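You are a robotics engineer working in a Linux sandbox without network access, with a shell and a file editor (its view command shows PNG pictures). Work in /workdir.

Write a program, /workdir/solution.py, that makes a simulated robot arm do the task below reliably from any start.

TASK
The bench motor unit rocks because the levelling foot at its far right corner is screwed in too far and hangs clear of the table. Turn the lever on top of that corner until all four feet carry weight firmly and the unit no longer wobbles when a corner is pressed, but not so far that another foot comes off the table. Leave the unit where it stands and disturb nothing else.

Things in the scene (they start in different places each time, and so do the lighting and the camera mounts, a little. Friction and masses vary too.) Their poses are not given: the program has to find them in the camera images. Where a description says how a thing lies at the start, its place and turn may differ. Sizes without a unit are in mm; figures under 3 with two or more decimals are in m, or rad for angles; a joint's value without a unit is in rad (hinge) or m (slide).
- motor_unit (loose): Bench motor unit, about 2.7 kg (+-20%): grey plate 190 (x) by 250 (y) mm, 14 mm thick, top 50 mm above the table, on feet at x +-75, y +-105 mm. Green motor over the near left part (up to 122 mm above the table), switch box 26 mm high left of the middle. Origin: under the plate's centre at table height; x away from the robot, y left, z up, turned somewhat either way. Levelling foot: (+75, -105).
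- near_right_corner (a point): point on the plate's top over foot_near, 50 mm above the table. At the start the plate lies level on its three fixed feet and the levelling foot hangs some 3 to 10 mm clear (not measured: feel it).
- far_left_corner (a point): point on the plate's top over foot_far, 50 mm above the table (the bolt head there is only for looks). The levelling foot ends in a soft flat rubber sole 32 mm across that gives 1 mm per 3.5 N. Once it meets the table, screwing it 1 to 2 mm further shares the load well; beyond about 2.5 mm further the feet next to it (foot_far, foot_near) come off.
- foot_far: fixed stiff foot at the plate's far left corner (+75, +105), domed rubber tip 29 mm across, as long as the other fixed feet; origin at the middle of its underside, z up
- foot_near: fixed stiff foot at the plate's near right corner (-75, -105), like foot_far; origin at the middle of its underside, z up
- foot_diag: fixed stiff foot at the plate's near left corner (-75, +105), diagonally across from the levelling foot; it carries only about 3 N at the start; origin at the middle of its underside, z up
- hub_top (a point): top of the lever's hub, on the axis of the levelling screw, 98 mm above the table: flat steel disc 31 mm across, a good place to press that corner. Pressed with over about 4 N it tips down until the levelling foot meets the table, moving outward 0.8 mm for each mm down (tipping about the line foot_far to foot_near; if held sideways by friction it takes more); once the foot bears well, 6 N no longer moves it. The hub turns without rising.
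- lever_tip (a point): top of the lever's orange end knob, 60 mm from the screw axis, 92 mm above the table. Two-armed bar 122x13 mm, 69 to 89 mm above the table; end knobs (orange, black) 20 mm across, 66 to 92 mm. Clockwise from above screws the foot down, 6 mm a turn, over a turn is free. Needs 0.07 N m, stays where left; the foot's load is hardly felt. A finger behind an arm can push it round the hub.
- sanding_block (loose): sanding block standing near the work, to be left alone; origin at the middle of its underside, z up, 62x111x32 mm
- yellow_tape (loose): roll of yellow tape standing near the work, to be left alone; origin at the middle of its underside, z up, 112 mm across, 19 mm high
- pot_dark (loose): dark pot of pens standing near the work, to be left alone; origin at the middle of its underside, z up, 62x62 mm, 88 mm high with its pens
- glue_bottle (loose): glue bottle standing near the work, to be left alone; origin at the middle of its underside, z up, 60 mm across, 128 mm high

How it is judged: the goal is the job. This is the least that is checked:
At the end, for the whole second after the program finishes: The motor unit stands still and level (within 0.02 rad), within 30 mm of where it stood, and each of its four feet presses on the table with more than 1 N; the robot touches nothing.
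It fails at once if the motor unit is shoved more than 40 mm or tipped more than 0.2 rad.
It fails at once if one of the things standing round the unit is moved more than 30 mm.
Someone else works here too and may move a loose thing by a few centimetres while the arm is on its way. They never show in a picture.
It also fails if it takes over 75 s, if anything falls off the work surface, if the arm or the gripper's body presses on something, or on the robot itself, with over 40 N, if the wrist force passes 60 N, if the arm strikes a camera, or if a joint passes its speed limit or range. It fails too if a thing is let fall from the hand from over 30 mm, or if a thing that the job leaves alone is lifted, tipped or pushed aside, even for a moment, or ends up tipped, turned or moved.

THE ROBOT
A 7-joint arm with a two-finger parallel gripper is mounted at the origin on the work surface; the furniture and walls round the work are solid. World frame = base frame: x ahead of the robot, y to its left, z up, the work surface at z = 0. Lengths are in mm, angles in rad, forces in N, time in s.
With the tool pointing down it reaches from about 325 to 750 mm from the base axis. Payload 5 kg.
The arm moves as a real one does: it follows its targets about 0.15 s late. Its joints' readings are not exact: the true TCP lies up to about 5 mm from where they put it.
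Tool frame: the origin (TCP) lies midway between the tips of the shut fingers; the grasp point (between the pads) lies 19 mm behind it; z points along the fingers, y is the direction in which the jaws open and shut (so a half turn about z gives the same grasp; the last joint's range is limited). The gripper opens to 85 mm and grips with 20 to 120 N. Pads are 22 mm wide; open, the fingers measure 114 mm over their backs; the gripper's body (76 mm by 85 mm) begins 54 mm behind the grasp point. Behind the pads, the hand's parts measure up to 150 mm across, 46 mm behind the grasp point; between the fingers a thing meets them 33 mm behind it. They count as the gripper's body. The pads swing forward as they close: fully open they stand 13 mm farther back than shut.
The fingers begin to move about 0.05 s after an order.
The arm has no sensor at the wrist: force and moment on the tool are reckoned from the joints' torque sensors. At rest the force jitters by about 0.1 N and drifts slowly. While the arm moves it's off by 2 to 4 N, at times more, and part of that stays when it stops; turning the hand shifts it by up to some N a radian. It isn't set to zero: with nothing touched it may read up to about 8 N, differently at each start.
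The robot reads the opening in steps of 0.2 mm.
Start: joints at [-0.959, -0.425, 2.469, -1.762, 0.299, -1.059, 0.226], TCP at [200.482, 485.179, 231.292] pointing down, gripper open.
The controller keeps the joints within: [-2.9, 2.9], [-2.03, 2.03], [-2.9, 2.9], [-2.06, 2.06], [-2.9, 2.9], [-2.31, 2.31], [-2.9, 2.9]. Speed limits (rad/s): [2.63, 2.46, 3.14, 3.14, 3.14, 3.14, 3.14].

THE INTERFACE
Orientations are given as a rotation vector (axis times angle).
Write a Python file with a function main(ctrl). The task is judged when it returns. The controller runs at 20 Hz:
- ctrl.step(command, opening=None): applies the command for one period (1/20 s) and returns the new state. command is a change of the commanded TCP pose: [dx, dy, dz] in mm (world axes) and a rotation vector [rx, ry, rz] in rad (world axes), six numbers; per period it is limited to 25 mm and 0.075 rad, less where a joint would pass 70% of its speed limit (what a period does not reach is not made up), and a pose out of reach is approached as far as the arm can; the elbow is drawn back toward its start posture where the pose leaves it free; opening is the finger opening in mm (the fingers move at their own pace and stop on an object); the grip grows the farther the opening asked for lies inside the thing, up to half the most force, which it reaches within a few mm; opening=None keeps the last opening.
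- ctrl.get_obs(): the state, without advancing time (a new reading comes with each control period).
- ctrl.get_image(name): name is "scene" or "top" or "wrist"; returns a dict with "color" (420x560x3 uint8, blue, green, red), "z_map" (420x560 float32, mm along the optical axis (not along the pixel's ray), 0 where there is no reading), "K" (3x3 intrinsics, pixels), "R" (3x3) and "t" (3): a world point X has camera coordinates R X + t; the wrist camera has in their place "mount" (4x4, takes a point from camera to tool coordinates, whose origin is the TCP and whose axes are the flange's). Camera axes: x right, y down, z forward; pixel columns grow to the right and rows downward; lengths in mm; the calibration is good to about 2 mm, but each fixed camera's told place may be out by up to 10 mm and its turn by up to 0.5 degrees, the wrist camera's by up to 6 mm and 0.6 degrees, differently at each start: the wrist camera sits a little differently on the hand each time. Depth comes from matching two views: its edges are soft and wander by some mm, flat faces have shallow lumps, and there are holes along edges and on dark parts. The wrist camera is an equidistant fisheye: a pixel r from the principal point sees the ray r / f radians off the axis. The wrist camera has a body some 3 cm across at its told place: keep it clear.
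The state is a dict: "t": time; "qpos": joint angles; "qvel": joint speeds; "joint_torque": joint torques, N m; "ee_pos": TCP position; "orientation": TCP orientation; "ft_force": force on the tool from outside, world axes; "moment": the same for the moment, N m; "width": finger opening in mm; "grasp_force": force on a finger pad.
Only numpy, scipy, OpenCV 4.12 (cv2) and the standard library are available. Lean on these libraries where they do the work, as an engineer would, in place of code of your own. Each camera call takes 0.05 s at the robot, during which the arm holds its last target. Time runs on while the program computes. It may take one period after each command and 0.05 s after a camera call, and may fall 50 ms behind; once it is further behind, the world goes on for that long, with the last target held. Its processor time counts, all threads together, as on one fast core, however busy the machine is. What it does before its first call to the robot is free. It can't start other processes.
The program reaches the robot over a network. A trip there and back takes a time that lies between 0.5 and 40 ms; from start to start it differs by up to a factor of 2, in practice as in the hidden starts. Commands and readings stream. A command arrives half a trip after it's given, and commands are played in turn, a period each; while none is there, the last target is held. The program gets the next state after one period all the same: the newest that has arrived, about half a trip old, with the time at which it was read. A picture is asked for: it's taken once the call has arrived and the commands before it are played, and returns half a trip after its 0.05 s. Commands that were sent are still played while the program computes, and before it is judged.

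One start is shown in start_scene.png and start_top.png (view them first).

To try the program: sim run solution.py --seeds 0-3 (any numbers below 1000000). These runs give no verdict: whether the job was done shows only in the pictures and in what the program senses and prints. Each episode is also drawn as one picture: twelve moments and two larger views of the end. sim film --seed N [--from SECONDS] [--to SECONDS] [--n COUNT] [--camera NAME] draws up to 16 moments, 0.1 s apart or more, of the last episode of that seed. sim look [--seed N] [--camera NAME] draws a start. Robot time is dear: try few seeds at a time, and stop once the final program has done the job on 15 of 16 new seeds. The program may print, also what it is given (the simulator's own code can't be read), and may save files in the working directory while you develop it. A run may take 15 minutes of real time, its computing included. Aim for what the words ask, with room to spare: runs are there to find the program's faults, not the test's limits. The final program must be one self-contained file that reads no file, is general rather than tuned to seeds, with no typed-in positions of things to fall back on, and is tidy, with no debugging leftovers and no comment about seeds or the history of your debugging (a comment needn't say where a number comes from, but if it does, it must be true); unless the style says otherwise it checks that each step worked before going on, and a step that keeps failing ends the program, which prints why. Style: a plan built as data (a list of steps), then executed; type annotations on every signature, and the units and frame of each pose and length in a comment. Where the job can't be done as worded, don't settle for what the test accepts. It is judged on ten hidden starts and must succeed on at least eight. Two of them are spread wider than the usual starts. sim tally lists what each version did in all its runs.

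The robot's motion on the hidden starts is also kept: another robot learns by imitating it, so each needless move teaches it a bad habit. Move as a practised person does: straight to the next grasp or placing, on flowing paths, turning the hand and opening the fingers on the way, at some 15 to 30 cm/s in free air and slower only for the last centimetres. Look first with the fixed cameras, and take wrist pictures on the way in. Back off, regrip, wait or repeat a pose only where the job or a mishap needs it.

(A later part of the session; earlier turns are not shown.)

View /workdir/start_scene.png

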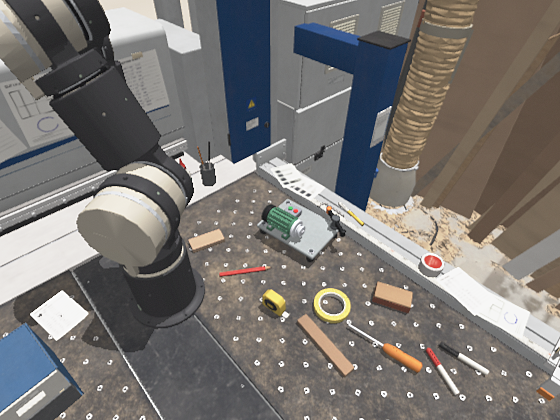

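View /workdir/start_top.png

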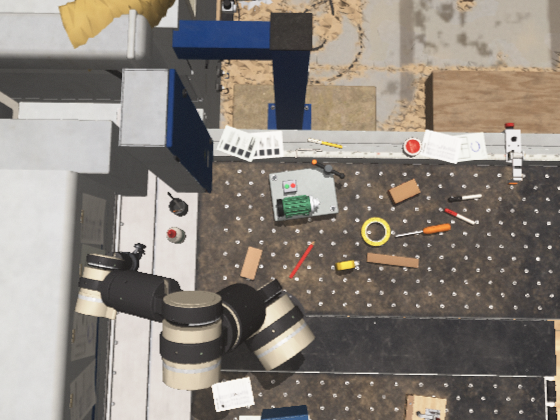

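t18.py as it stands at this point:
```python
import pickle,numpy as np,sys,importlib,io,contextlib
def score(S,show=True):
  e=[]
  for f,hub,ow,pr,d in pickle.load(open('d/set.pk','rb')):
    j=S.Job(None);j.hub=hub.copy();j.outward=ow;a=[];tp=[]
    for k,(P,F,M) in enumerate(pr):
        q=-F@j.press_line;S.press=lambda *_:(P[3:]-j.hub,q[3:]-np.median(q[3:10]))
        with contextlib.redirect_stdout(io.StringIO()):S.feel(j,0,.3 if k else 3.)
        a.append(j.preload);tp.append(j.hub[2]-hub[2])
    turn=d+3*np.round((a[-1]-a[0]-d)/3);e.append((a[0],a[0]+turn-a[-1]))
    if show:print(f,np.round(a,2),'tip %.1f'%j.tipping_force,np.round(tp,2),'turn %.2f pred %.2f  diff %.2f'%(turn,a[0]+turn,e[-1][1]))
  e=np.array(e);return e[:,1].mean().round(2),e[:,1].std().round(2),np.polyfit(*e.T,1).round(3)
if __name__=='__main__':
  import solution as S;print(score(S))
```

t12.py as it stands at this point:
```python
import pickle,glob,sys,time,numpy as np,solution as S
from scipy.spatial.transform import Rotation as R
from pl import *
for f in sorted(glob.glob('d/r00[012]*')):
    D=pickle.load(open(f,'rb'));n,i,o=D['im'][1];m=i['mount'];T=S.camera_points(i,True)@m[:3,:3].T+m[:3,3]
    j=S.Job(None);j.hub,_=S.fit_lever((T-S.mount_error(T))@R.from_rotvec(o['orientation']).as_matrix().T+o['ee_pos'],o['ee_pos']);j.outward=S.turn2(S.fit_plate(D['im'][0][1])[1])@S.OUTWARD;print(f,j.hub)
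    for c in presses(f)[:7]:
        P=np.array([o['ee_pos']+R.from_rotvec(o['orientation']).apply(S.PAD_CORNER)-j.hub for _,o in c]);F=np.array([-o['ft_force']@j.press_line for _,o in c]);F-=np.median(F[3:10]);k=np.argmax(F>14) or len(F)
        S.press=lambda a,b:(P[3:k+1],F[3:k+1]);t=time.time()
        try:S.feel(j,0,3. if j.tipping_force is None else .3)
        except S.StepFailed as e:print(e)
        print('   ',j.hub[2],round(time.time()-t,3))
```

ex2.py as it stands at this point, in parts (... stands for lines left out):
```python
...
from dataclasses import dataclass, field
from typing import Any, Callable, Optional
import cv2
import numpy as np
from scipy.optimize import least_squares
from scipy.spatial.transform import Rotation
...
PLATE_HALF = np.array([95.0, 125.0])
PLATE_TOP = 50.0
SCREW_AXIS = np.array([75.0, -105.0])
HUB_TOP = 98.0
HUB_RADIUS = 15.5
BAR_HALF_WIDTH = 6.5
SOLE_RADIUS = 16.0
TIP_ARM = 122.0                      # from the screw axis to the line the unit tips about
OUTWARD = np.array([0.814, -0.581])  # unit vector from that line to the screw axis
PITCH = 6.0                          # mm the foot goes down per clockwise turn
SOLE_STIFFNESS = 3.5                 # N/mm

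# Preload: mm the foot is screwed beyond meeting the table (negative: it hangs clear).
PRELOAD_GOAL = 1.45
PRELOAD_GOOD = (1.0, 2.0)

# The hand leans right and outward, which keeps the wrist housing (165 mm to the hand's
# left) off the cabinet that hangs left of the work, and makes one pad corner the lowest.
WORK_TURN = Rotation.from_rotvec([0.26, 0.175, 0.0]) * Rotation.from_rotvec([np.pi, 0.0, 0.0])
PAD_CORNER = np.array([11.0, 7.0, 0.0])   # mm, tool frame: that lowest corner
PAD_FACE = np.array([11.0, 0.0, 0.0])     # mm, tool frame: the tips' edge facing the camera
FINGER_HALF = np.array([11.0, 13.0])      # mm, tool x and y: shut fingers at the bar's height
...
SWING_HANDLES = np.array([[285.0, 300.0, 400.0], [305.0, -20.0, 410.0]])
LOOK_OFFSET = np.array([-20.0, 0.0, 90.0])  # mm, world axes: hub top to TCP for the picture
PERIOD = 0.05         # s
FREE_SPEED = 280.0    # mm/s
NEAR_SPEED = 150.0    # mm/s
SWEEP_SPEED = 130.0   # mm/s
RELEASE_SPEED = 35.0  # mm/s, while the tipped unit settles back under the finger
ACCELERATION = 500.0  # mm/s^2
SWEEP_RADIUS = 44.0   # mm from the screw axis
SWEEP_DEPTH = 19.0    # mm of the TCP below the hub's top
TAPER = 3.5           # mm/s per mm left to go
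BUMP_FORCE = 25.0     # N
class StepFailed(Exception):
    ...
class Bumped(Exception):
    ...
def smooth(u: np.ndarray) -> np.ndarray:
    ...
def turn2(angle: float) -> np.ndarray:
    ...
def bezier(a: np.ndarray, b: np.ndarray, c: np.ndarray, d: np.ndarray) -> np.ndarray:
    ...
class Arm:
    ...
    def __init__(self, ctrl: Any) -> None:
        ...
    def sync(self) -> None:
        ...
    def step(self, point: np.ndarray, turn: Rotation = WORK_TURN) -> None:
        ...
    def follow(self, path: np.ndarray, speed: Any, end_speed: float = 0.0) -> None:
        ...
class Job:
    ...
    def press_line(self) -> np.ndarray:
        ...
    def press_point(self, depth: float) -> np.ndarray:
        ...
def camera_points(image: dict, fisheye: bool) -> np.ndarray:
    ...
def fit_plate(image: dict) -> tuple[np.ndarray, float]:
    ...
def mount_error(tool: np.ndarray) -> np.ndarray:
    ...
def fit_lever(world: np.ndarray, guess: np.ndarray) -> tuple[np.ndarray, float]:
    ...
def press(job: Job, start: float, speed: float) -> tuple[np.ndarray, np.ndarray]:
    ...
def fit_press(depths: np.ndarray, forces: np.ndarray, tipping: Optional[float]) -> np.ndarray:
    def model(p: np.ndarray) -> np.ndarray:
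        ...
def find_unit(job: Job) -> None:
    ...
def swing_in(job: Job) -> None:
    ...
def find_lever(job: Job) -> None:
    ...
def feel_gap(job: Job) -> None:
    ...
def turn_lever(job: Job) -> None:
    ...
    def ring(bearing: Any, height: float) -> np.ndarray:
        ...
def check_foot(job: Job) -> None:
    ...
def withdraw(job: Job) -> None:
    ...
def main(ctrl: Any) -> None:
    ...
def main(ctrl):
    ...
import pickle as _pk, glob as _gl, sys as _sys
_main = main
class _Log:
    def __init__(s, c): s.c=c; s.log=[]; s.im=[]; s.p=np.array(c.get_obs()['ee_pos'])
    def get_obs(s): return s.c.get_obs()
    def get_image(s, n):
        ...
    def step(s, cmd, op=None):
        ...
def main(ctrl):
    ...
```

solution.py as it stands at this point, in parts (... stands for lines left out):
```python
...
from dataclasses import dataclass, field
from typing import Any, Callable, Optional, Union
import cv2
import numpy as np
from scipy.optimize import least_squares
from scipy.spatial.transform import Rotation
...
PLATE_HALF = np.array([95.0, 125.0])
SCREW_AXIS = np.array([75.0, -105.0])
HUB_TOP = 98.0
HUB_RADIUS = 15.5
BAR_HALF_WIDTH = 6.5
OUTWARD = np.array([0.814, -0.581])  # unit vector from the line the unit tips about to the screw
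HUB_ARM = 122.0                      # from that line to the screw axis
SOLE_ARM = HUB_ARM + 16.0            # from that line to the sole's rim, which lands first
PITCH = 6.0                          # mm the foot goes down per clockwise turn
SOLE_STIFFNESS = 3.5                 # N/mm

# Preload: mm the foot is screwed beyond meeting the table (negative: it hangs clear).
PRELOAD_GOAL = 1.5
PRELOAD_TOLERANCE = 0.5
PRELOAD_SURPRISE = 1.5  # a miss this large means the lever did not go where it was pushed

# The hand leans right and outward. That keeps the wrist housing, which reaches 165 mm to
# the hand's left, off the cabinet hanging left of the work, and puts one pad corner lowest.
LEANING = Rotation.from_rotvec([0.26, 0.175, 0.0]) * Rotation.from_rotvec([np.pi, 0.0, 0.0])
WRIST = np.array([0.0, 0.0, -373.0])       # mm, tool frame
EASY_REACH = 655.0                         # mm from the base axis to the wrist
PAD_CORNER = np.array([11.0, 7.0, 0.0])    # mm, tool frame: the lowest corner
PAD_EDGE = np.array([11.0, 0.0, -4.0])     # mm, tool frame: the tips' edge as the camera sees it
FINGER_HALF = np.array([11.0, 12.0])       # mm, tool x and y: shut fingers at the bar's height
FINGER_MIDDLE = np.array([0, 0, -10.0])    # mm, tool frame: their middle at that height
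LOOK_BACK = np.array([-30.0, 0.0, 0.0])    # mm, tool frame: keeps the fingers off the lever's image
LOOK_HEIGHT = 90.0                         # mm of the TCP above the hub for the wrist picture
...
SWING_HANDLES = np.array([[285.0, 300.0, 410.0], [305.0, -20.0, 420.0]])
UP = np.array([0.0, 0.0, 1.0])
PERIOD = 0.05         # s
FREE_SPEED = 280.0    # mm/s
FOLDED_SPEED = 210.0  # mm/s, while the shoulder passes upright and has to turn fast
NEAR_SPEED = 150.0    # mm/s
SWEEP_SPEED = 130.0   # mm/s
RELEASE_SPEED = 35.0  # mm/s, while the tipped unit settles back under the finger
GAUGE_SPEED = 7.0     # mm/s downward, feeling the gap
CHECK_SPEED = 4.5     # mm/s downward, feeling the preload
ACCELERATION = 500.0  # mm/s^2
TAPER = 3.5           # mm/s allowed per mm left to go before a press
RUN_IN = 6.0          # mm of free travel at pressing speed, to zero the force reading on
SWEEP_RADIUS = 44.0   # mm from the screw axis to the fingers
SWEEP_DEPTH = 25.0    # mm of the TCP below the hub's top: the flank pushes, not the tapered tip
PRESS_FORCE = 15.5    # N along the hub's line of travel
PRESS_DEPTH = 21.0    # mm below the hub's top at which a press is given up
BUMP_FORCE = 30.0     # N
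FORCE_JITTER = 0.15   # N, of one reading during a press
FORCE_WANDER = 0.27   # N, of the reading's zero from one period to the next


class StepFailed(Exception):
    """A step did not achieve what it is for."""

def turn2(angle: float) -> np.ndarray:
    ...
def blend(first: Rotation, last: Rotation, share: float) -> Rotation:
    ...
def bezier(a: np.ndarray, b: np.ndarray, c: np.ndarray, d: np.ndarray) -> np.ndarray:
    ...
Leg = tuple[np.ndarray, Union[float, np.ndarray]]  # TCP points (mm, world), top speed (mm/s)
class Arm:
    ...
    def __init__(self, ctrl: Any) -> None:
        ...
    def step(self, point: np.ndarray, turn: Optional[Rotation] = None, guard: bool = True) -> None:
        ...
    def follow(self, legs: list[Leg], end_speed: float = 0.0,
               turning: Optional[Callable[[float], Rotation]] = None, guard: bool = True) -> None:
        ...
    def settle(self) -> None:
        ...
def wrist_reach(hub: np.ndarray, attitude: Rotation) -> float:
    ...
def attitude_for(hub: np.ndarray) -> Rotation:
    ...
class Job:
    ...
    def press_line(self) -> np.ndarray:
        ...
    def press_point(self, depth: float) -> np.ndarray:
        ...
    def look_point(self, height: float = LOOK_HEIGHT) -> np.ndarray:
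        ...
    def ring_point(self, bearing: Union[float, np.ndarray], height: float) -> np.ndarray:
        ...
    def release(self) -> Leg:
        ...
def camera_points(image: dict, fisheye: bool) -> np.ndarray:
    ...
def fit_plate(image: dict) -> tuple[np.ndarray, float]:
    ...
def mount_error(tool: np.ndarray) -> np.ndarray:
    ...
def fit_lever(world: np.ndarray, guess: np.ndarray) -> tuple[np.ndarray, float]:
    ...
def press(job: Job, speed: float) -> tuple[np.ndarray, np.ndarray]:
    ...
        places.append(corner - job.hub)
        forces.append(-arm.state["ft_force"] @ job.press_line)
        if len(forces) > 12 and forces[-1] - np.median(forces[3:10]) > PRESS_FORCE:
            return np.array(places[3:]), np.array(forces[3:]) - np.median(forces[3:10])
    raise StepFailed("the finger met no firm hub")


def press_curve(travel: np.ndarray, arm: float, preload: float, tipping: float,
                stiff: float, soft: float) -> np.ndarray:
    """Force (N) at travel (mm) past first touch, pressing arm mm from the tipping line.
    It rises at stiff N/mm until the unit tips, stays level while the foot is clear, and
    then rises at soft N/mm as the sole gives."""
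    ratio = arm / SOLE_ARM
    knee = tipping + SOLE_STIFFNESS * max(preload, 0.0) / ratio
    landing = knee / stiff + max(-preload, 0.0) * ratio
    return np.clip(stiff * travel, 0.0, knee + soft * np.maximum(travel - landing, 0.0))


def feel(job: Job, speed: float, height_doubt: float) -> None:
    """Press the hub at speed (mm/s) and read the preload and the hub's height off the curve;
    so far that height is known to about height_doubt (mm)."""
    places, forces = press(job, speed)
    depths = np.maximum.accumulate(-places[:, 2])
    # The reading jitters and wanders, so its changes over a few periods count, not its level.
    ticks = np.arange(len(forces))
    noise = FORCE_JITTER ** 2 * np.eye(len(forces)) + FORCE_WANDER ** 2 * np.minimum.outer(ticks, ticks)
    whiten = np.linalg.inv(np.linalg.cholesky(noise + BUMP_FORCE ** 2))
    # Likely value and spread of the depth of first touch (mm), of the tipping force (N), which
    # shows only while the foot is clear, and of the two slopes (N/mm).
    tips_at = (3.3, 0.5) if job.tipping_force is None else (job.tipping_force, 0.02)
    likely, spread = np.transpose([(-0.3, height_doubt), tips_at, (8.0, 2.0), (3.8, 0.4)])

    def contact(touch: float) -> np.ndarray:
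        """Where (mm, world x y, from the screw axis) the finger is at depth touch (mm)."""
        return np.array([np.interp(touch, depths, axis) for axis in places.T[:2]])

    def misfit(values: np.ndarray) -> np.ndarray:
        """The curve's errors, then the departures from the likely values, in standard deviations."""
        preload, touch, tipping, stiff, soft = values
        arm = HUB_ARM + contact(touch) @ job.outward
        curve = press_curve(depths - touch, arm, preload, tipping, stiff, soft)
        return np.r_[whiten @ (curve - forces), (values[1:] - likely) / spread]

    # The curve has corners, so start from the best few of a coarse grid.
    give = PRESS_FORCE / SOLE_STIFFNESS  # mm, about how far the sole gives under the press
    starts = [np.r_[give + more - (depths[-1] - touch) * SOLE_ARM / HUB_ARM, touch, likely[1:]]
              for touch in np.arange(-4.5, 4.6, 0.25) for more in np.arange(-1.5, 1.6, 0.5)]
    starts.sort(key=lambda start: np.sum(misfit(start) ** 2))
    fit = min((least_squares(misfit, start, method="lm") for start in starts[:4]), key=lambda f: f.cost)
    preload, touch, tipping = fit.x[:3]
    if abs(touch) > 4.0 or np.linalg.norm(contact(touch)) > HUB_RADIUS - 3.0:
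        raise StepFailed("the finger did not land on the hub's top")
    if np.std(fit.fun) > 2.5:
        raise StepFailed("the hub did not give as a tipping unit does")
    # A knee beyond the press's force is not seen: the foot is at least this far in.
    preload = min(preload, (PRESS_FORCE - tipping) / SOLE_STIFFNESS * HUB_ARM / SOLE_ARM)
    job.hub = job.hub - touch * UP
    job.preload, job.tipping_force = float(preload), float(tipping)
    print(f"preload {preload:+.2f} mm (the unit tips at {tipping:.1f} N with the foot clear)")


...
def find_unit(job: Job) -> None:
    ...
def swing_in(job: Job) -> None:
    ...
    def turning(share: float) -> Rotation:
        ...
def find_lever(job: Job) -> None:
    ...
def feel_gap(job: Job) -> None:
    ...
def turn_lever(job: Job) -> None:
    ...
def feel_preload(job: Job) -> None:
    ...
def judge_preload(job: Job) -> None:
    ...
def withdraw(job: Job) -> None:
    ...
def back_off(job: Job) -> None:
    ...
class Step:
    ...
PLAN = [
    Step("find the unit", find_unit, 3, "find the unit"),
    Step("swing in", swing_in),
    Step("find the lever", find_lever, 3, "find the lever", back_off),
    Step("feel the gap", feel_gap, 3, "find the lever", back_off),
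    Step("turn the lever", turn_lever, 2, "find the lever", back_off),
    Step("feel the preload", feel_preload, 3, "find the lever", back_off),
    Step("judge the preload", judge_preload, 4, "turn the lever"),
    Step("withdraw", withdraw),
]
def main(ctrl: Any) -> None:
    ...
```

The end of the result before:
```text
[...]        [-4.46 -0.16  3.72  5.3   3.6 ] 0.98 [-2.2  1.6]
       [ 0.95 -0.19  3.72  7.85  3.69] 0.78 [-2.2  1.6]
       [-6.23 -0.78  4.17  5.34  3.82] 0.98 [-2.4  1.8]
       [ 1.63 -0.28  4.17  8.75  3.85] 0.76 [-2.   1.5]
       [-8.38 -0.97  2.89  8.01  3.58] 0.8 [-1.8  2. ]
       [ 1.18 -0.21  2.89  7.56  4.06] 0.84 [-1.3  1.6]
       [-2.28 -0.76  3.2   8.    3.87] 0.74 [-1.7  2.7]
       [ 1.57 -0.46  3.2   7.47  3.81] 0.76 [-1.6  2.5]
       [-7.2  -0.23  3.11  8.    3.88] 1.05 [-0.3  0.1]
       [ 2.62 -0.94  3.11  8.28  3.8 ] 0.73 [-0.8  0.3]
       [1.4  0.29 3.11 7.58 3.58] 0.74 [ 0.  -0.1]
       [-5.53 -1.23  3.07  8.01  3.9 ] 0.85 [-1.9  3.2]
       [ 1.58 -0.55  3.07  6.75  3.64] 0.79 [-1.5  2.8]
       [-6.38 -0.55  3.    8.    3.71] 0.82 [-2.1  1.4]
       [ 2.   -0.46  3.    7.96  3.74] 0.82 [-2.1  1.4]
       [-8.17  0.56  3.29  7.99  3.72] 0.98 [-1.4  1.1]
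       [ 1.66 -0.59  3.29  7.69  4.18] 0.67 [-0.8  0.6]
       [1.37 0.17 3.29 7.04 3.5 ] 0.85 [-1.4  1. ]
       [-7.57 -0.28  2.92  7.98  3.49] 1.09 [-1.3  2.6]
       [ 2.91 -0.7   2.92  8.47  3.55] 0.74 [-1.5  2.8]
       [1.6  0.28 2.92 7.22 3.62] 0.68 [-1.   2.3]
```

```bash
cd /workdir; python3 - <<'E'
s=open('solution.py').read()
a=s.index('def press_curve');b=s.index('def feel(job')
s=s[:a]+'''def press_curve(travel: np.ndarray, arm: float, preload: float, tipping: float,
                stiff: float, soft: float) -> np.ndarray:
    """Force (N) at travel (mm) past first touch, pressing arm mm from the tipping line.
    It rises to stiff N/mm until the unit tips, stays level while the foot is clear, and
    then rises at soft N/mm as the sole gives."""
    ratio = arm / SOLE_ARM
    knee = tipping + SOLE_STIFFNESS * max(preload, 0.0) / ratio
    landing = knee / stiff + PAD_GIVE + max(-preload, 0.0) * ratio
    bedding = np.clip(travel, 0.0, 2 * PAD_GIVE)
    rise = stiff * (bedding ** 2 / (4 * PAD_GIVE) + np.maximum(travel - 2 * PAD_GIVE, 0.0))
    return np.minimum(rise, knee + soft * np.maximum(travel - landing, 0.0))


'''+s[b:]
s=s.replace("FORCE_JITTER =","PAD_GIVE = 0.2        # mm the pad's corner beds in before it is firm\nFORCE_JITTER =")
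open('solution.py','w').write(s)
s=s.replace("    preload, touch, tipping = fit.x[:3]\n","    preload, touch, tipping = fit.x[:3]\n    COST.append(np.r_[fit.cost,fit.x,job.tipping_force is None])\n").replace("(8.0, 2.0)","KS").replace("(-0.3, height_doubt)","(-0.3, height_doubt if height_doubt>1 else HD)")+"\nCOST=[];KS=(8,2);HD=.3\n"
open('dbg.py','w').write(s)
E
python3 -u -c "
import t18,dbg as S,numpy as np
for g in (.01,.15,.25,.35):
 for ks in ((8,2),(9,1),(10,1)):
  for j in (.15,.25):
    S.PAD_GIVE=g;S.KS=ks;S.FORCE_JITTER=j;S.COST.clear();r=t18.score(S,False);C=np.array(S.COST);m=C[:,-1]==0
    print(g,ks,j,'%.2f %.2f'%r[:2],r[2],'cost',C[:,0].sum().round(),C[m].mean(0)[2:6].round(2),C[m].std(0)[2:6].round(2),C[~m].mean(0)[2:6].round(2))
"
```

```text
0.01 (8, 2) 0.15 -0.06 0.41 [0.05  0.231] cost 368.0 [-0.29  3.21  7.71  3.76] [0.33 0.35 0.54 0.19] [-0.55  3.24  7.46  3.75]
0.01 (8, 2) 0.25 -0.09 0.34 [0.039 0.134] cost 249.0 [-0.3   3.25  7.72  3.76] [0.32 0.25 0.52 0.18] [-0.54  3.26  7.77  3.75]
0.01 (9, 1) 0.15 -0.16 0.38 [0.03 0.02] cost 381.0 [-0.3   3.14  8.09  3.76] [0.34 0.24 0.37 0.19] [-0.51  3.15  9.    3.73]
0.01 (9, 1) 0.25 -0.12 0.31 [ 0.013 -0.041] cost 260.0 [-0.27  3.22  8.26  3.76] [0.3  0.22 0.41 0.18] [-0.51  3.22  9.    3.73]
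0.01 (10, 1) 0.15 -0.08 0.30 [0.024 0.063] cost 406.0 [-0.26  3.14  8.58  3.78] [0.33 0.24 0.29 0.19] [-0.49  3.15 10.    3.73]
0.01 (10, 1) 0.25 -0.13 0.29 [0.026 0.024] cost 276.0 [-0.27  3.22  8.67  3.76] [0.28 0.22 0.35 0.18] [-0.5   3.22 10.    3.73]
0.15 (8, 2) 0.15 0.08 0.46 [0.053 0.388] cost 355.0 [-0.26  3.41  7.73  3.76] [0.29 0.31 0.53 0.19] [-0.74  3.43  6.    3.75]
0.15 (8, 2) 0.25 -0.06 0.37 [0.031 0.123] cost 241.0 [-0.29  3.35  7.77  3.76] [0.29 0.29 0.55 0.18] [-0.69  3.33  7.25  3.75]
0.15 (9, 1) 0.15 -0.21 0.29 [0.037 0.005] cost 374.0 [-0.3   3.15  8.12  3.76] [0.32 0.23 0.39 0.19] [-0.65  3.16  8.97  3.75]
0.15 (9, 1) 0.25 -0.20 0.27 [ 0.032 -0.013] cost 254.0 [-0.3   3.23  8.19  3.76] [0.31 0.22 0.39 0.18] [-0.65  3.23  8.98  3.75]
0.15 (10, 1) 0.15 -0.24 0.27 [ 0.035 -0.028] cost 390.0 [-0.3   3.14  8.46  3.77] [0.33 0.23 0.34 0.19] [-0.63  3.15  9.99  3.75]
0.15 (10, 1) 0.25 -0.22 0.26 [ 0.03  -0.037] cost 269.0 [-0.29  3.22  8.58  3.76] [0.31 0.22 0.32 0.18] [-0.64  3.23  9.99  3.75]
0.25 (8, 2) 0.15 0.06 0.45 [0.055 0.38 ] cost 346.0 [-0.26  3.43  7.89  3.76] [0.28 0.29 0.54 0.19] [-0.83  3.45  6.25  3.75]
0.25 (8, 2) 0.25 -0.07 0.37 [0.034 0.136] cost 235.0 [-0.29  3.37  7.91  3.76] [0.28 0.28 0.56 0.18] [-0.79  3.35  7.35  3.75]
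0.25 (9, 1) 0.15 -0.11 0.36 [0.034 0.088] cost 361.0 [-0.32  3.28  8.27  3.76] [0.32 0.29 0.38 0.19] [-0.72  3.28  8.74  3.75]
0.25 (9, 1) 0.25 -0.11 0.34 [0.03  0.063] cost 245.0 [-0.31  3.32  8.33  3.76] [0.31 0.25 0.38 0.18] [-0.72  3.31  8.85  3.75]
0.25 (10, 1) 0.15 -0.16 0.36 [0.043 0.098] cost 378.0 [-0.33  3.24  8.62  3.77] [0.34 0.27 0.34 0.19] [-0.69  3.24  9.81  3.75]
0.25 (10, 1) 0.25 -0.17 0.30 [ 0.027 -0.007] cost 259.0 [-0.3   3.28  8.73  3.76] [0.32 0.23 0.32 0.18] [-0.71  3.27  9.93  3.75]
0.35 (8, 2) 0.15 0.01 0.40 [0.071 0.424] cost 340.0 [-0.28  3.42  8.1   3.76] [0.27 0.28 0.58 0.19] [-0.89  3.43  6.94  3.75]
0.35 (8, 2) 0.25 -0.01 0.39 [0.047 0.265] cost 230.0 [-0.3   3.41  8.1   3.76] [0.28 0.24 0.59 0.18] [-0.85  3.41  7.28  3.75]
0.35 (9, 1) 0.15 -0.08 0.34 [0.044 0.18 ] cost 349.0 [-0.31  3.34  8.47  3.77] [0.31 0.29 0.39 0.19] [-0.81  3.33  8.83  3.75]
0.35 (9, 1) 0.25 -0.08 0.33 [0.039 0.157] cost 236.0 [-0.31  3.36  8.51  3.76] [0.3  0.26 0.38 0.18] [-0.81  3.35  8.9   3.75]
0.35 (10, 1) 0.15 -0.12 0.35 [0.046 0.151] cost 362.0 [-0.32  3.31  8.84  3.77] [0.32 0.28 0.35 0.19] [-0.78  3.31  9.82  3.75]
0.35 (10, 1) 0.25 -0.10 0.34 [0.041 0.142] cost 248.0 [-0.31  3.35  8.94  3.76] [0.31 0.25 0.33 0.18] [-0.78  3.34  9.9   3.75]
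```

```bash
cd /workdir; python3 - <<'E'
s=open('solution.py').read()
def rep(a,b):
    global s
    assert a in s,a
    s=s.replace(a,b)
rep('''    ratio = arm / SOLE_ARM
    knee = tipping + SOLE_STIFFNESS * max(preload, 0.0) / ratio
    landing = knee / stiff + PAD_GIVE + max(-preload, 0.0) * ratio
''','''    knee = tipping + SOLE_STIFFNESS * max(preload, 0.0) * SOLE_ARM / arm
    tilt = max(-preload, 0.0) / SOLE_ARM  # rad, when the sole lands
    landing = PAD_GIVE + knee / stiff + arm * tilt + HUB_TOP * tilt ** 2 / 2
''')
rep("PAD_GIVE = 0.2        #","PAD_GIVE = 0.15       #");rep("FORCE_JITTER = 0.15","FORCE_JITTER = 0.25");rep("(8.0, 2.0), (3.8","(9.0, 1.0), (3.8")
rep("PRELOAD_GOAL = 1.5\nPRELOAD_TOLERANCE = 0.5\n","PRELOAD_GOAL = 1.45\nPRELOAD_TOLERANCE = 0.55\n")
rep("np.std(fit.fun) > 2.5","np.std(fit.fun) > 2.0")
open('solution.py','w').write(s)
E
python3 t18.py; python3 t12.py | grep preload; awk 'length>110' solution.py; cat solution.py
```

```text
d/r003_7254.pkl [-2.32  1.45] tip 3.0 [0.86 1.24] turn 3.70 pred 1.38  diff -0.07
d/r004_47064.pkl [-4.78  1.18] tip 3.3 [0.25 0.55] turn 6.22 pred 1.44  diff 0.26
d/r005_9636.pkl [-6.28  1.78] tip 3.9 [0.71 1.23] turn 7.95 pred 1.67  diff -0.11
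d/r006_336.pkl [-8.21  1.36] tip 3.0 [1.1 1.4] turn 9.85 pred 1.64  diff 0.29
d/r007_6729.pkl [-2.31  1.67] tip 3.2 [0.9  1.37] turn 3.76 pred 1.45  diff -0.22
d/r008_3839.pkl [-7.38  2.58  1.43] tip 3.3 [0.65 1.25 1.02] turn 9.00 pred 1.62  diff 0.19
d/r009_16020.pkl [-5.48  1.53] tip 3.2 [1.37 1.77] turn 7.04 pred 1.56  diff 0.02
d/r010_27095.pkl [-6.3   1.91] tip 3.0 [0.69 1.07] turn 7.79 pred 1.49  diff -0.43
d/r011_20633.pkl [-8.02  1.7   1.39] tip 3.3 [-0.42  0.14 -0.07] turn 8.99 pred 0.98  diff -0.41
d/r012_23385.pkl [-7.43  2.84  1.63] tip 3.1 [0.43 1.08 0.83] turn 8.63 pred 1.21  diff -0.42
(np.float64(-0.09), np.float64(0.27), array([ 0.002, -0.076]))
preload -6.62 mm (the unit tips at 3.2 N with the foot clear)
preload +1.57 mm (the unit tips at 3.2 N with the foot clear)
preload -2.82 mm (the unit tips at 3.3 N with the foot clear)
preload +1.43 mm (the unit tips at 3.3 N with the foot clear)
preload -7.73 mm (the unit tips at 3.3 N with the foot clear)
preload -1.79 mm (the unit tips at 3.3 N with the foot clear)
preload -0.46 mm (the unit tips at 3.3 N with the foot clear)
preload +1.04 mm (the unit tips at 3.3 N with the foot clear)
preload +2.01 mm (the unit tips at 3.3 N with the foot clear)
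preload +2.54 mm (the unit tips at 3.3 N with the foot clear)
preload +2.85 mm (the unit tips at 3.3 N with the foot clear)
"""Level the bench motor unit by screwing its hanging foot down.

The shut fingers press the lever's hub to feel how far the foot hangs clear,
push the lever round by the matching angle, and press again to check the load.

Lengths are in mm, angles in rad, forces in N, times in s. Poses are in the world
(robot base) frame unless a comment names the unit frame or the tool frame.
"""
from dataclasses import dataclass, field
from typing import Any, Callable, Optional, Union

import cv2
import numpy as np
from scipy.optimize import least_squares
from scipy.spatial.transform import Rotation

# The motor unit: mm, unit frame (origin on the table under the plate's centre).
PLATE_HALF = np.array([95.0, 125.0])
SCREW_AXIS = np.array([75.0, -105.0])
HUB_TOP = 98.0
HUB_RADIUS = 15.5
BAR_HALF_WIDTH = 6.5
OUTWARD = np.array([0.814, -0.581])  # unit vector from the line the unit tips about to the screw
HUB_ARM = 122.0                      # from that line to the screw axis
SOLE_ARM = HUB_ARM + 16.0            # from that line to the sole's rim, which lands first
PITCH = 6.0                          # mm the foot goes down per clockwise turn
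SOLE_STIFFNESS = 3.5                 # N/mm

# Preload: mm the foot is screwed beyond meeting the table (negative: it hangs clear).
PRELOAD_GOAL = 1.45
PRELOAD_TOLERANCE = 0.55
PRELOAD_SURPRISE = 1.5  # a miss this large means the lever did not go where it was pushed

# The hand leans right and outward. That keeps the wrist housing, which reaches 165 mm to
# the hand's left, off the cabinet hanging left of the work, and puts one pad corner lowest.
LEANING = Rotation.from_rotvec([0.26, 0.175, 0.0]) * Rotation.from_rotvec([np.pi, 0.0, 0.0])
WRIST = np.array([0.0, 0.0, -373.0])       # mm, tool frame
EASY_REACH = 655.0                         # mm from the base axis to the wrist
PAD_CORNER = np.array([11.0, 7.0, 0.0])    # mm, tool frame: the lowest corner
PAD_EDGE = np.array([11.0, 0.0, -4.0])     # mm, tool frame: the tips' edge as the camera sees it
FINGER_HALF = np.array([11.0, 12.0])       # mm, tool x and y: shut fingers at the bar's height
FINGER_MIDDLE = np.array([0, 0, -10.0])    # mm, tool frame: their middle at that height
LOOK_BACK = np.array([-30.0, 0.0, 0.0])    # mm, tool frame: keeps the fingers off the lever's image
LOOK_HEIGHT = 90.0                         # mm of the TCP above the hub for the wrist picture
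# Bezier handles (mm, world) of the way in: drawn toward the base to round the
# cabinet, and raised so that the elbow does not fold to its limit meanwhile.
SWING_HANDLES = np.array([[285.0, 300.0, 410.0], [305.0, -20.0, 420.0]])

UP = np.array([0.0, 0.0, 1.0])
PERIOD = 0.05         # s
FREE_SPEED = 280.0    # mm/s
FOLDED_SPEED = 210.0  # mm/s, while the shoulder passes upright and has to turn fast
NEAR_SPEED = 150.0    # mm/s
SWEEP_SPEED = 130.0   # mm/s
RELEASE_SPEED = 35.0  # mm/s, while the tipped unit settles back under the finger
GAUGE_SPEED = 7.0     # mm/s downward, feeling the gap
CHECK_SPEED = 4.5     # mm/s downward, feeling the preload
ACCELERATION = 500.0  # mm/s^2
TAPER = 3.5           # mm/s allowed per mm left to go before a press
RUN_IN = 6.0          # mm of free travel at pressing speed, to zero the force reading on
SWEEP_RADIUS = 44.0   # mm from the screw axis to the fingers
SWEEP_DEPTH = 25.0    # mm of the TCP below the hub's top: the flank pushes, not the tapered tip
PRESS_FORCE = 15.5    # N along the hub's line of travel
PRESS_DEPTH = 21.0    # mm below the hub's top at which a press is given up
BUMP_FORCE = 30.0     # N
PAD_GIVE = 0.15       # mm the pad's corner beds in before it is firm
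FORCE_JITTER = 0.25   # N, of one reading during a press
FORCE_WANDER = 0.27   # N, of the reading's zero from one period to the next


class StepFailed(Exception):
    """A step did not achieve what it is for."""


def turn2(angle: float) -> np.ndarray:
    """2x2 matrix turning counter-clockwise by angle (rad)."""
    return np.array([[np.cos(angle), -np.sin(angle)], [np.sin(angle), np.cos(angle)]])


def blend(first: Rotation, last: Rotation, share: float) -> Rotation:
    """Turn from first to last as share goes from 0 to 1, starting and ending gently."""
    u = min(max(share, 0.0), 1.0)
    return Rotation.from_rotvec((last * first.inv()).as_rotvec() * u * u * (3.0 - 2.0 * u)) * first


def bezier(a: np.ndarray, b: np.ndarray, c: np.ndarray, d: np.ndarray) -> np.ndarray:
    """Points (mm, world) of the cubic curve from a to d with handles b and c."""
    u = np.linspace(0.0, 1.0, 100)[:, None]
    return (1 - u) ** 3 * a + 3 * u * (1 - u) ** 2 * b + 3 * u * u * (1 - u) * c + u ** 3 * d


# ---------------------------------------------------------------- moving

Leg = tuple[np.ndarray, Union[float, np.ndarray]]  # TCP points (mm, world), top speed (mm/s)


class Arm:
    """Streams smooth paths to the controller, with the fingers shut."""

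    def __init__(self, ctrl: Any) -> None:
        self.ctrl = ctrl
        self.state = ctrl.get_obs()
        self.rest_force = np.array(self.state["ft_force"])  # N, world axes, nothing touched
        self.target = np.array(self.state["ee_pos"])        # mm, world: commanded TCP
        self.turn = Rotation.from_rotvec(self.state["orientation"])  # commanded tool frame

    def step(self, point: np.ndarray, turn: Optional[Rotation] = None, guard: bool = True) -> None:
        """Command the TCP to point (mm, world), and the tool frame to turn, for one period."""
        turn = self.turn if turn is None else turn
        command = np.r_[point - self.target, (turn * self.turn.inv()).as_rotvec()]
        self.state = self.ctrl.step(command, 0.0)
        self.target, self.turn = np.array(point), turn
        force = np.linalg.norm(self.state["ft_force"] - self.rest_force)
        if guard and force > BUMP_FORCE:
            raise StepFailed(f"{force:.0f} N on the hand at {np.round(self.state['ee_pos'])} mm")

    def follow(self, legs: list[Leg], end_speed: float = 0.0,
               turning: Optional[Callable[[float], Rotation]] = None, guard: bool = True) -> None:
        """Run through the legs without stopping; turning gives the tool frame at each share of
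        the way. With an end_speed (mm/s) the pace tapers to it, or the arm would overshoot."""
        path = np.vstack([points for points, _ in legs])
        limit = np.concatenate([np.broadcast_to(speed, len(points)) for points, speed in legs])
        gaps = np.maximum(np.linalg.norm(np.diff(path, axis=0), axis=1), 1e-6)
        along = np.r_[0.0, np.cumsum(gaps)]
        limit[0], limit[-1] = 0.0, end_speed
        if end_speed > 0:
            limit = np.minimum(limit, end_speed + TAPER * (along[-1] - along))
        ramp = 2 * ACCELERATION * along
        speeding = np.minimum.accumulate(limit ** 2 - ramp) + ramp
        braking = np.minimum.accumulate((limit ** 2 + ramp)[::-1])[::-1] - ramp
        speeds = np.sqrt(np.maximum(np.minimum(speeding, braking), 1e-6))
        times = np.r_[0.0, np.cumsum(2 * gaps / (speeds[1:] + speeds[:-1]))]
        for t in np.linspace(0.0, times[-1], int(np.ceil(times[-1] / PERIOD)) + 1)[1:]:
            s = np.interp(t, times, along)
            point = np.array([np.interp(s, along, axis) for axis in path.T])
            self.step(point, None if turning is None else turning(s / along[-1]), guard)

    def settle(self) -> None:
        """Wait for the arm and adopt the pose it reached: motion cut short is not made up."""
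        for _ in range(14):
            self.step(self.target, guard=False)
        self.target = np.array(self.state["ee_pos"])
        self.turn = Rotation.from_rotvec(self.state["orientation"])


def wrist_reach(hub: np.ndarray, attitude: Rotation) -> float:
    """From the base axis to the wrist (mm), with the tool frame at hub (mm, world) and attitude."""
    return float(np.linalg.norm((hub + attitude.apply(WRIST))[:2]))


def attitude_for(hub: np.ndarray) -> Rotation:
    """The leaning tool frame, turned clockwise as far as keeps the wrist within easy
    reach with the TCP at hub (mm, world)."""
    for angle in np.arange(0.0, -1.45, -0.05):
        attitude = Rotation.from_rotvec(angle * UP) * LEANING
        if wrist_reach(hub, attitude) < EASY_REACH:
            break
    return attitude


@dataclass
class Job:
    """What is known about the unit so far."""

    arm: Arm
    attitude: Rotation = field(default_factory=Rotation.identity)     # tool frame while working
    hub: np.ndarray = field(default_factory=lambda: np.zeros(3))      # mm, world: the hub's top
    outward: np.ndarray = field(default_factory=lambda: np.zeros(2))  # OUTWARD in world axes
    lever: float = 0.0                     # rad, world: direction of either arm of the lever
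    preload: float = 0.0                   # mm
    tipping_force: Optional[float] = None  # N on the hub that tips the unit, the foot clear

    @property
    def press_line(self) -> np.ndarray:
        """The hub's travel (mm, world axes) per mm that it is pressed down."""
        return np.r_[self.outward * HUB_TOP / HUB_ARM, -1.0]

    def press_point(self, depth: float) -> np.ndarray:
        """TCP (mm, world) with the pad corner depth mm down the hub's line of travel."""
        return self.hub + depth * self.press_line - self.attitude.apply(PAD_CORNER)

    def look_point(self, height: float = LOOK_HEIGHT) -> np.ndarray:
        """TCP (mm, world), about height mm over the hub, from which the whole lever is seen."""
        return self.hub + self.attitude.apply(LOOK_BACK) + height * UP

    def ring_point(self, bearing: Union[float, np.ndarray], height: float) -> np.ndarray:
        """TCP (mm, world) on the sweep circle at bearing (rad, world), height mm over the hub."""
        centre = self.hub - self.attitude.apply(FINGER_MIDDLE) * [1, 1, 0] + height * UP
        return centre + SWEEP_RADIUS * np.stack(
            [np.cos(bearing), np.sin(bearing), np.zeros_like(bearing)], axis=-1)

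    def release(self) -> Leg:
        """Back up the hub's line of travel until the finger is 2 mm clear of it."""
        return np.linspace(self.arm.target, self.press_point(-2.0), 30), RELEASE_SPEED


# ---------------------------------------------------------------- seeing

def camera_points(image: dict, fisheye: bool) -> np.ndarray:
    """Each pixel's point (mm, camera frame); NaN where there is no depth."""
    depth = np.where(image["z_map"] > 0, image["z_map"], np.nan).astype(np.float32)
    k = np.asarray(image["K"], np.float32)
    rows, cols = np.indices(depth.shape, dtype=np.float32)
    x, y = (cols - k[0, 2]) / k[0, 0], (rows - k[1, 2]) / k[1, 1]
    spread = depth
    if fisheye:
        angle = np.maximum(np.hypot(x, y), 1e-6)
        spread = depth * np.tan(angle) / angle
    return np.dstack([x * spread, y * spread, depth])


def fit_plate(image: dict) -> tuple[np.ndarray, float]:
    """The plate's centre (mm, world x y) and turn (rad) in a fixed camera's picture."""
    world = (camera_points(image, fisheye=False) - image["t"]) @ image["R"]
    hsv = cv2.cvtColor(image["color"], cv2.COLOR_BGR2HSV)
    green = cv2.inRange(hsv, (55, 60, 20), (95, 255, 255)) > 0
    green &= (world[..., 2] > 60) & (world[..., 2] < 150)
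    closed = cv2.morphologyEx(green.astype(np.uint8), cv2.MORPH_CLOSE, np.ones((3, 3)))
    count, labels, stats, _ = cv2.connectedComponentsWithStats(closed)
    areas = stats[1:, cv2.CC_STAT_AREA]
    if count < 2 or areas.max() < 80:
        raise StepFailed("no green motor in view")
    motor = np.median(world[green & (labels == 1 + np.argmax(areas))], axis=0)

    # Slide the plate's outline over a grid of raised (+1) and low (-1) points round the motor.
    cell, half = 4.0, 280.0  # mm
    near = world[np.abs(world[..., :2] - motor[:2]).max(axis=2) < half - cell]
    height = near[:, 2] - np.median(near[np.abs(near[:, 2]) < 25, 2])
    corner = motor[:2] - half
    grid = np.zeros((int(2 * half / cell),) * 2, np.float32)
    raised = np.where((height > 36) & (height < 140), 1, -1)
    np.add.at(grid, tuple(((near[:, :2] - corner) / cell).astype(int).T), raised)
    offsets = np.moveaxis(np.mgrid[-45:46, -45:46], 0, -1) * cell
    fits = []
    for yaw in np.arange(-0.75, 0.76, 0.03):
        outside = (np.abs(offsets @ turn2(yaw)) - PLATE_HALF).max(axis=2)
        outline = (np.clip(-outside / cell, -1, 1) * (outside < 20)).astype(np.float32)
        score = cv2.filter2D(grid, -1, outline, borderType=cv2.BORDER_CONSTANT)
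        _, best, _, (col, row) = cv2.minMaxLoc(score)
        fits.append((best / cv2.norm(outline, cv2.NORM_L1), yaw, row, col))
    quality, yaw, row, col = max(fits)
    if quality < 0.5 * np.abs(grid).mean():
        raise StepFailed("nothing of the plate's shape round the motor")
    return corner + (np.array([row, col]) + 0.5) * cell, float(yaw)


def mount_error(tool: np.ndarray) -> np.ndarray:
    """How far (mm, tool frame) a picture of tool-frame points shows the shut fingertips
    from where they are, which is how far the wrist camera's told place is out."""
    pads = tool[(np.abs(tool - (PAD_EDGE - [0, 0, 6])) < [12, 25, 20]).all(axis=2)]
    if len(pads) < 200:
        raise StepFailed("the fingertips are not in the wrist picture")
    face = pads[np.abs(pads[:, 0] - np.percentile(pads[:, 0], 75)) < 1.0]
    middle = np.percentile(face[:, 1], [3, 97]).mean()
    return np.array([np.median(face[:, 0]), middle, np.percentile(face[:, 2], 99)]) - PAD_EDGE


def fit_lever(world: np.ndarray, guess: np.ndarray) -> tuple[np.ndarray, float]:
    """The hub's top (mm, world) and the lever's direction (rad, world) in a picture of
    world points: a thin bar with a disc on top, near guess (mm, world)."""
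    near = np.abs(world[..., :2] - guess[:2]).max(axis=2) < 170
    band = near & (np.abs(world[..., 2] - (HUB_TOP - 4)) < 16)
    band = cv2.morphologyEx(band.astype(np.uint8), cv2.MORPH_OPEN, np.ones((3, 3)))
    _, labels, stats, _ = cv2.connectedComponentsWithStats(band)
    for label in 1 + np.flatnonzero(stats[1:, cv2.CC_STAT_AREA] > 400):
        points = world[labels == label].astype(np.float32)
        plan_view = np.ascontiguousarray(points[:, :2])
        disc = points[np.abs(points[:, 2] - np.percentile(points[:, 2], 92)) < 2.5]
        disc = disc[np.linalg.norm(disc[:, :2] - np.median(disc[:, :2], axis=0), axis=1) < 22]
        if len(disc) < 150:
            continue
        radii = 2 * np.sqrt(np.linalg.eigvalsh(np.cov(disc[:, :2].T)))
        width, length = sorted(cv2.minAreaRect(plan_view)[1])
        if np.abs(radii - HUB_RADIUS).max() < 3.5 and width < 48 and 80 < length < 160:
            dx, dy = cv2.fitLine(plan_view, cv2.DIST_L2, 0, 0.01, 0.01)[:2, 0]
            return disc.mean(axis=0).astype(float), float(np.arctan2(dy, dx))
    raise StepFailed("no lever in the wrist picture")


# ---------------------------------------------------------------- feeling

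def press(job: Job, speed: float) -> tuple[np.ndarray, np.ndarray]:
    """Press the hub at speed (mm/s) until the foot bears hard. Returns the pad corner's
    places (mm, world axes, from the hub's top) and the resisting forces (N). These are
    taken along the hub's travel, where the finger's friction does not count."""
    arm = job.arm
    places, forces = [], []
    for depth in np.arange(-RUN_IN, PRESS_DEPTH, speed * PERIOD)[1:]:
        arm.step(job.press_point(depth))
        corner = arm.state["ee_pos"] + Rotation.from_rotvec(arm.state["orientation"]).apply(PAD_CORNER)
        places.append(corner - job.hub)
        forces.append(-arm.state["ft_force"] @ job.press_line)
        if len(forces) > 12 and forces[-1] - np.median(forces[3:10]) > PRESS_FORCE:
            return np.array(places[3:]), np.array(forces[3:]) - np.median(forces[3:10])
    raise StepFailed("the finger met no firm hub")


def press_curve(travel: np.ndarray, arm: float, preload: float, tipping: float,
                stiff: float, soft: float) -> np.ndarray:
    """Force (N) at travel (mm) past first touch, pressing arm mm from the tipping line.
    It rises to stiff N/mm until the unit tips, stays level while the foot is clear, and
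    then rises at soft N/mm as the sole gives."""
    knee = tipping + SOLE_STIFFNESS * max(preload, 0.0) * SOLE_ARM / arm
    tilt = max(-preload, 0.0) / SOLE_ARM  # rad, when the sole lands
    landing = PAD_GIVE + knee / stiff + arm * tilt + HUB_TOP * tilt ** 2 / 2
    bedding = np.clip(travel, 0.0, 2 * PAD_GIVE)
    rise = stiff * (bedding ** 2 / (4 * PAD_GIVE) + np.maximum(travel - 2 * PAD_GIVE, 0.0))
    return np.minimum(rise, knee + soft * np.maximum(travel - landing, 0.0))


def feel(job: Job, speed: float, height_doubt: float) -> None:
    """Press the hub at speed (mm/s) and read the preload and the hub's height off the curve;
    so far that height is known to about height_doubt (mm)."""
    places, forces = press(job, speed)
    depths = np.maximum.accumulate(-places[:, 2])
    # The reading jitters and wanders, so its changes over a few periods count, not its level.
    ticks = np.arange(len(forces))
    noise = FORCE_JITTER ** 2 * np.eye(len(forces)) + FORCE_WANDER ** 2 * np.minimum.outer(ticks, ticks)
    whiten = np.linalg.inv(np.linalg.cholesky(noise + BUMP_FORCE ** 2))
    # Likely value and spread of the depth of first touch (mm), of the tipping force (N), which
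    # shows only while the foot is clear, and of the two slopes (N/mm).
    tips_at = (3.3, 0.5) if job.tipping_force is None else (job.tipping_force, 0.02)
    likely, spread = np.transpose([(-0.3, height_doubt), tips_at, (9.0, 1.0), (3.8, 0.4)])

    def contact(touch: float) -> np.ndarray:
        """Where (mm, world x y, from the screw axis) the finger is at depth touch (mm)."""
        return np.array([np.interp(touch, depths, axis) for axis in places.T[:2]])

    def misfit(values: np.ndarray) -> np.ndarray:
        """The curve's errors, then the departures from the likely values, in standard deviations."""
        preload, touch, tipping, stiff, soft = values
        arm = HUB_ARM + contact(touch) @ job.outward
        curve = press_curve(depths - touch, arm, preload, tipping, stiff, soft)
        return np.r_[whiten @ (curve - forces), (values[1:] - likely) / spread]

    # The curve has corners, so start from the best few of a coarse grid.
    give = PRESS_FORCE / SOLE_STIFFNESS  # mm, about how far the sole gives under the press
    starts = [np.r_[give + more - (depths[-1] - touch) * SOLE_ARM / HUB_ARM, touch, likely[1:]]
              for touch in np.arange(-4.5, 4.6, 0.25) for more in np.arange(-1.5, 1.6, 0.5)]
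    starts.sort(key=lambda start: np.sum(misfit(start) ** 2))
    fit = min((least_squares(misfit, start, method="lm") for start in starts[:4]), key=lambda f: f.cost)
    preload, touch, tipping = fit.x[:3]
    if abs(touch) > 4.0 or np.linalg.norm(contact(touch)) > HUB_RADIUS - 3.0:
        raise StepFailed("the finger did not land on the hub's top")
    if np.std(fit.fun) > 2.0:
        raise StepFailed("the hub did not give as a tipping unit does")
    # A knee beyond the press's force is not seen: the foot is at least this far in.
    preload = min(preload, (PRESS_FORCE - tipping) / SOLE_STIFFNESS * HUB_ARM / SOLE_ARM)
    job.hub = job.hub - touch * UP
    job.preload, job.tipping_force = float(preload), float(tipping)
    print(f"preload {preload:+.2f} mm (the unit tips at {tipping:.1f} N with the foot clear)")


# ---------------------------------------------------------------- steps

def find_unit(job: Job) -> None:
    """Place the hub roughly from the top camera."""
    centre, yaw = fit_plate(job.arm.ctrl.get_image("top"))
    job.hub = np.r_[centre + turn2(yaw) @ SCREW_AXIS, HUB_TOP]
    job.outward = turn2(yaw) @ OUTWARD
    job.attitude = attitude_for(job.hub)


def swing_in(job: Job) -> None:
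    """Bring the hand over the hub, shutting and leaning it on the way."""
    arm = job.arm
    path = bezier(arm.target, *SWING_HANDLES, job.look_point())
    speeds = np.interp(np.linspace(0.0, 1.0, len(path)), [0.3, 0.45], [FOLDED_SPEED, FREE_SPEED])
    first = arm.turn

    def turning(share: float) -> Rotation:
        """Lean all the way in, but swivel only once the arm is unfolding again."""
        swivel = blend(LEANING, job.attitude, (share - 0.3) / 0.7) * LEANING.inv()
        return swivel * blend(first, LEANING, share)

    arm.follow([(path, speeds)], turning=turning)


def find_lever(job: Job) -> None:
    """Place the hub and the lever exactly from the wrist camera."""
    arm = job.arm
    arm.step(arm.target)
    before = arm.state
    image = arm.ctrl.get_image("wrist")
    after = arm.ctrl.get_obs()
    place = (before["ee_pos"] + after["ee_pos"]) / 2  # mm, world: the TCP at the exposure
    turn = Rotation.from_rotvec([before["orientation"], after["orientation"]]).mean().as_matrix()
    mount = np.asarray(image["mount"])
    tool = camera_points(image, fisheye=True) @ mount[:3, :3].T + mount[:3, 3]
    job.hub, job.lever = fit_lever((tool - mount_error(tool)) @ turn.T + place, job.hub)
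    if np.linalg.norm(after["ee_pos"] - arm.target) > 9.0:
        arm.settle()


def feel_gap(job: Job) -> None:
    """Come down on the hub and tip the unit until the levelling foot bears."""
    arm = job.arm
    if wrist_reach(job.hub, job.attitude) > EASY_REACH + 25.0:  # the unit was moved outward
        job.attitude = attitude_for(job.hub)
    first, attitude = arm.turn, job.attitude
    start = job.press_point(-RUN_IN)
    path = bezier(arm.target, arm.target - 25 * UP, start - 15 * job.press_line, start)
    arm.follow([(path, NEAR_SPEED)], GAUGE_SPEED, lambda share: blend(first, attitude, share))
    feel(job, GAUGE_SPEED, height_doubt=3.0)


def turn_lever(job: Job) -> None:
    """Let the unit up, drop the fingers between the lever's arms and push it round."""
    arm = job.arm
    angle = -2 * np.pi * (PRELOAD_GOAL - job.preload) / PITCH  # rad, counter-clockwise
    way = np.copysign(1.0, angle)
    aim = job.lever + angle
    across = job.attitude.inv().apply([-np.sin(aim), np.cos(aim), 0.0])[:2]
    trail = np.arcsin((BAR_HALF_WIDTH + np.abs(across) @ FINGER_HALF) / SWEEP_RADIUS)
    # The fingers' bearings (rad, world): above the gap, down in it, and at the end.
    above, down, last = job.lever - way * 2.0, job.lever - way * 1.5, aim - way * trail
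    ring = job.ring_point

    release = job.release()
    free = release[0][-1]
    out = bezier(free, free + 10 * UP, ring(above, 14.0), ring(above, -2.0))
    drop = bezier(out[-1], ring(above, -16.0), ring(above + way * 0.15, -SWEEP_DEPTH),
                  ring(down, -SWEEP_DEPTH))
    sweep = ring(np.linspace(down, last, 300), -SWEEP_DEPTH)
    arm.follow([release, (out, 100.0), (drop, 100.0), (sweep, SWEEP_SPEED)])
    for _ in range(2):  # the arm lags: let it finish the push
        arm.step(arm.target)
    job.lever = aim


def feel_preload(job: Job) -> None:
    """Lift the fingers from behind the lever onto the hub and press it again."""
    arm = job.arm
    start = job.press_point(-RUN_IN)
    top = np.r_[arm.target[:2], start[2] - 4.0]
    over = bezier(top, top + 12 * UP, start - 9 * job.press_line, start)
    arm.follow([(np.linspace(arm.target, top, 30), 100.0), (over, 100.0)], CHECK_SPEED)
    feel(job, CHECK_SPEED, height_doubt=0.3)
    if abs(job.preload - PRELOAD_GOAL) > PRELOAD_SURPRISE:
        raise StepFailed("the foot did not follow the turn")


def judge_preload(job: Job) -> None:
    """Pass only if the four feet share the weight well."""
    if abs(job.preload - PRELOAD_GOAL) > PRELOAD_TOLERANCE:
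        raise StepFailed(f"the preload is {job.preload:.2f} mm, not {PRELOAD_GOAL} mm")


def withdraw(job: Job) -> None:
    """Let go of the hub and lift the hand clear."""
    release = job.release()
    free = release[0][-1]
    job.arm.follow([release, (np.linspace(free, free + 50 * UP, 30), NEAR_SPEED)])


def back_off(job: Job) -> None:
    """After a mishap, rise to where the lever is in view even if the unit has been moved."""
    arm = job.arm
    end = job.look_point(LOOK_HEIGHT + 50.0)
    path = bezier(arm.target, arm.target + 40 * UP, end - 20 * UP, end)
    arm.follow([(path, np.linspace(RELEASE_SPEED, NEAR_SPEED, len(path)))], guard=False)
    arm.settle()


# ---------------------------------------------------------------- plan

@dataclass(frozen=True)
class Step:
    """One step of the plan. If it fails, recover runs and the plan goes on at resume,
    until the step has failed tries times."""

    name: str
    run: Callable[[Job], None]
    tries: int = 1
    resume: Optional[str] = None
    recover: Optional[Callable[[Job], None]] = None


PLAN = [
    Step("find the unit", find_unit, 3, "find the unit"),
    Step("swing in", swing_in),
    Step("find the lever", find_lever, 3, "find the lever", back_off),
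    Step("feel the gap", feel_gap, 3, "find the lever", back_off),
    Step("turn the lever", turn_lever, 2, "find the lever", back_off),
    Step("feel the preload", feel_preload, 3, "find the lever", back_off),
    Step("judge the preload", judge_preload, 4, "turn the lever"),
    Step("withdraw", withdraw),
]


def main(ctrl: Any) -> None:
    """Execute PLAN; a step that keeps failing ends the program."""
    job = Job(Arm(ctrl))
    names = [step.name for step in PLAN]
    failures = dict.fromkeys(names, 0)
    index = 0
    while index < len(PLAN):
        step = PLAN[index]
        try:
            step.run(job)
            index += 1
        except StepFailed as reason:
            print(f"{step.name}: {reason}")
            failures[step.name] += 1
            if failures[step.name] >= step.tries:
                print(f"giving up: could not {step.name}")
                if job.arm.target[2] < job.hub[2] + 30.0:
                    back_off(job)
                return
            if step.recover is not None:
                step.recover(job)
            index = names.index(step.resume)
    print("done: the unit stands on all four feet")
```

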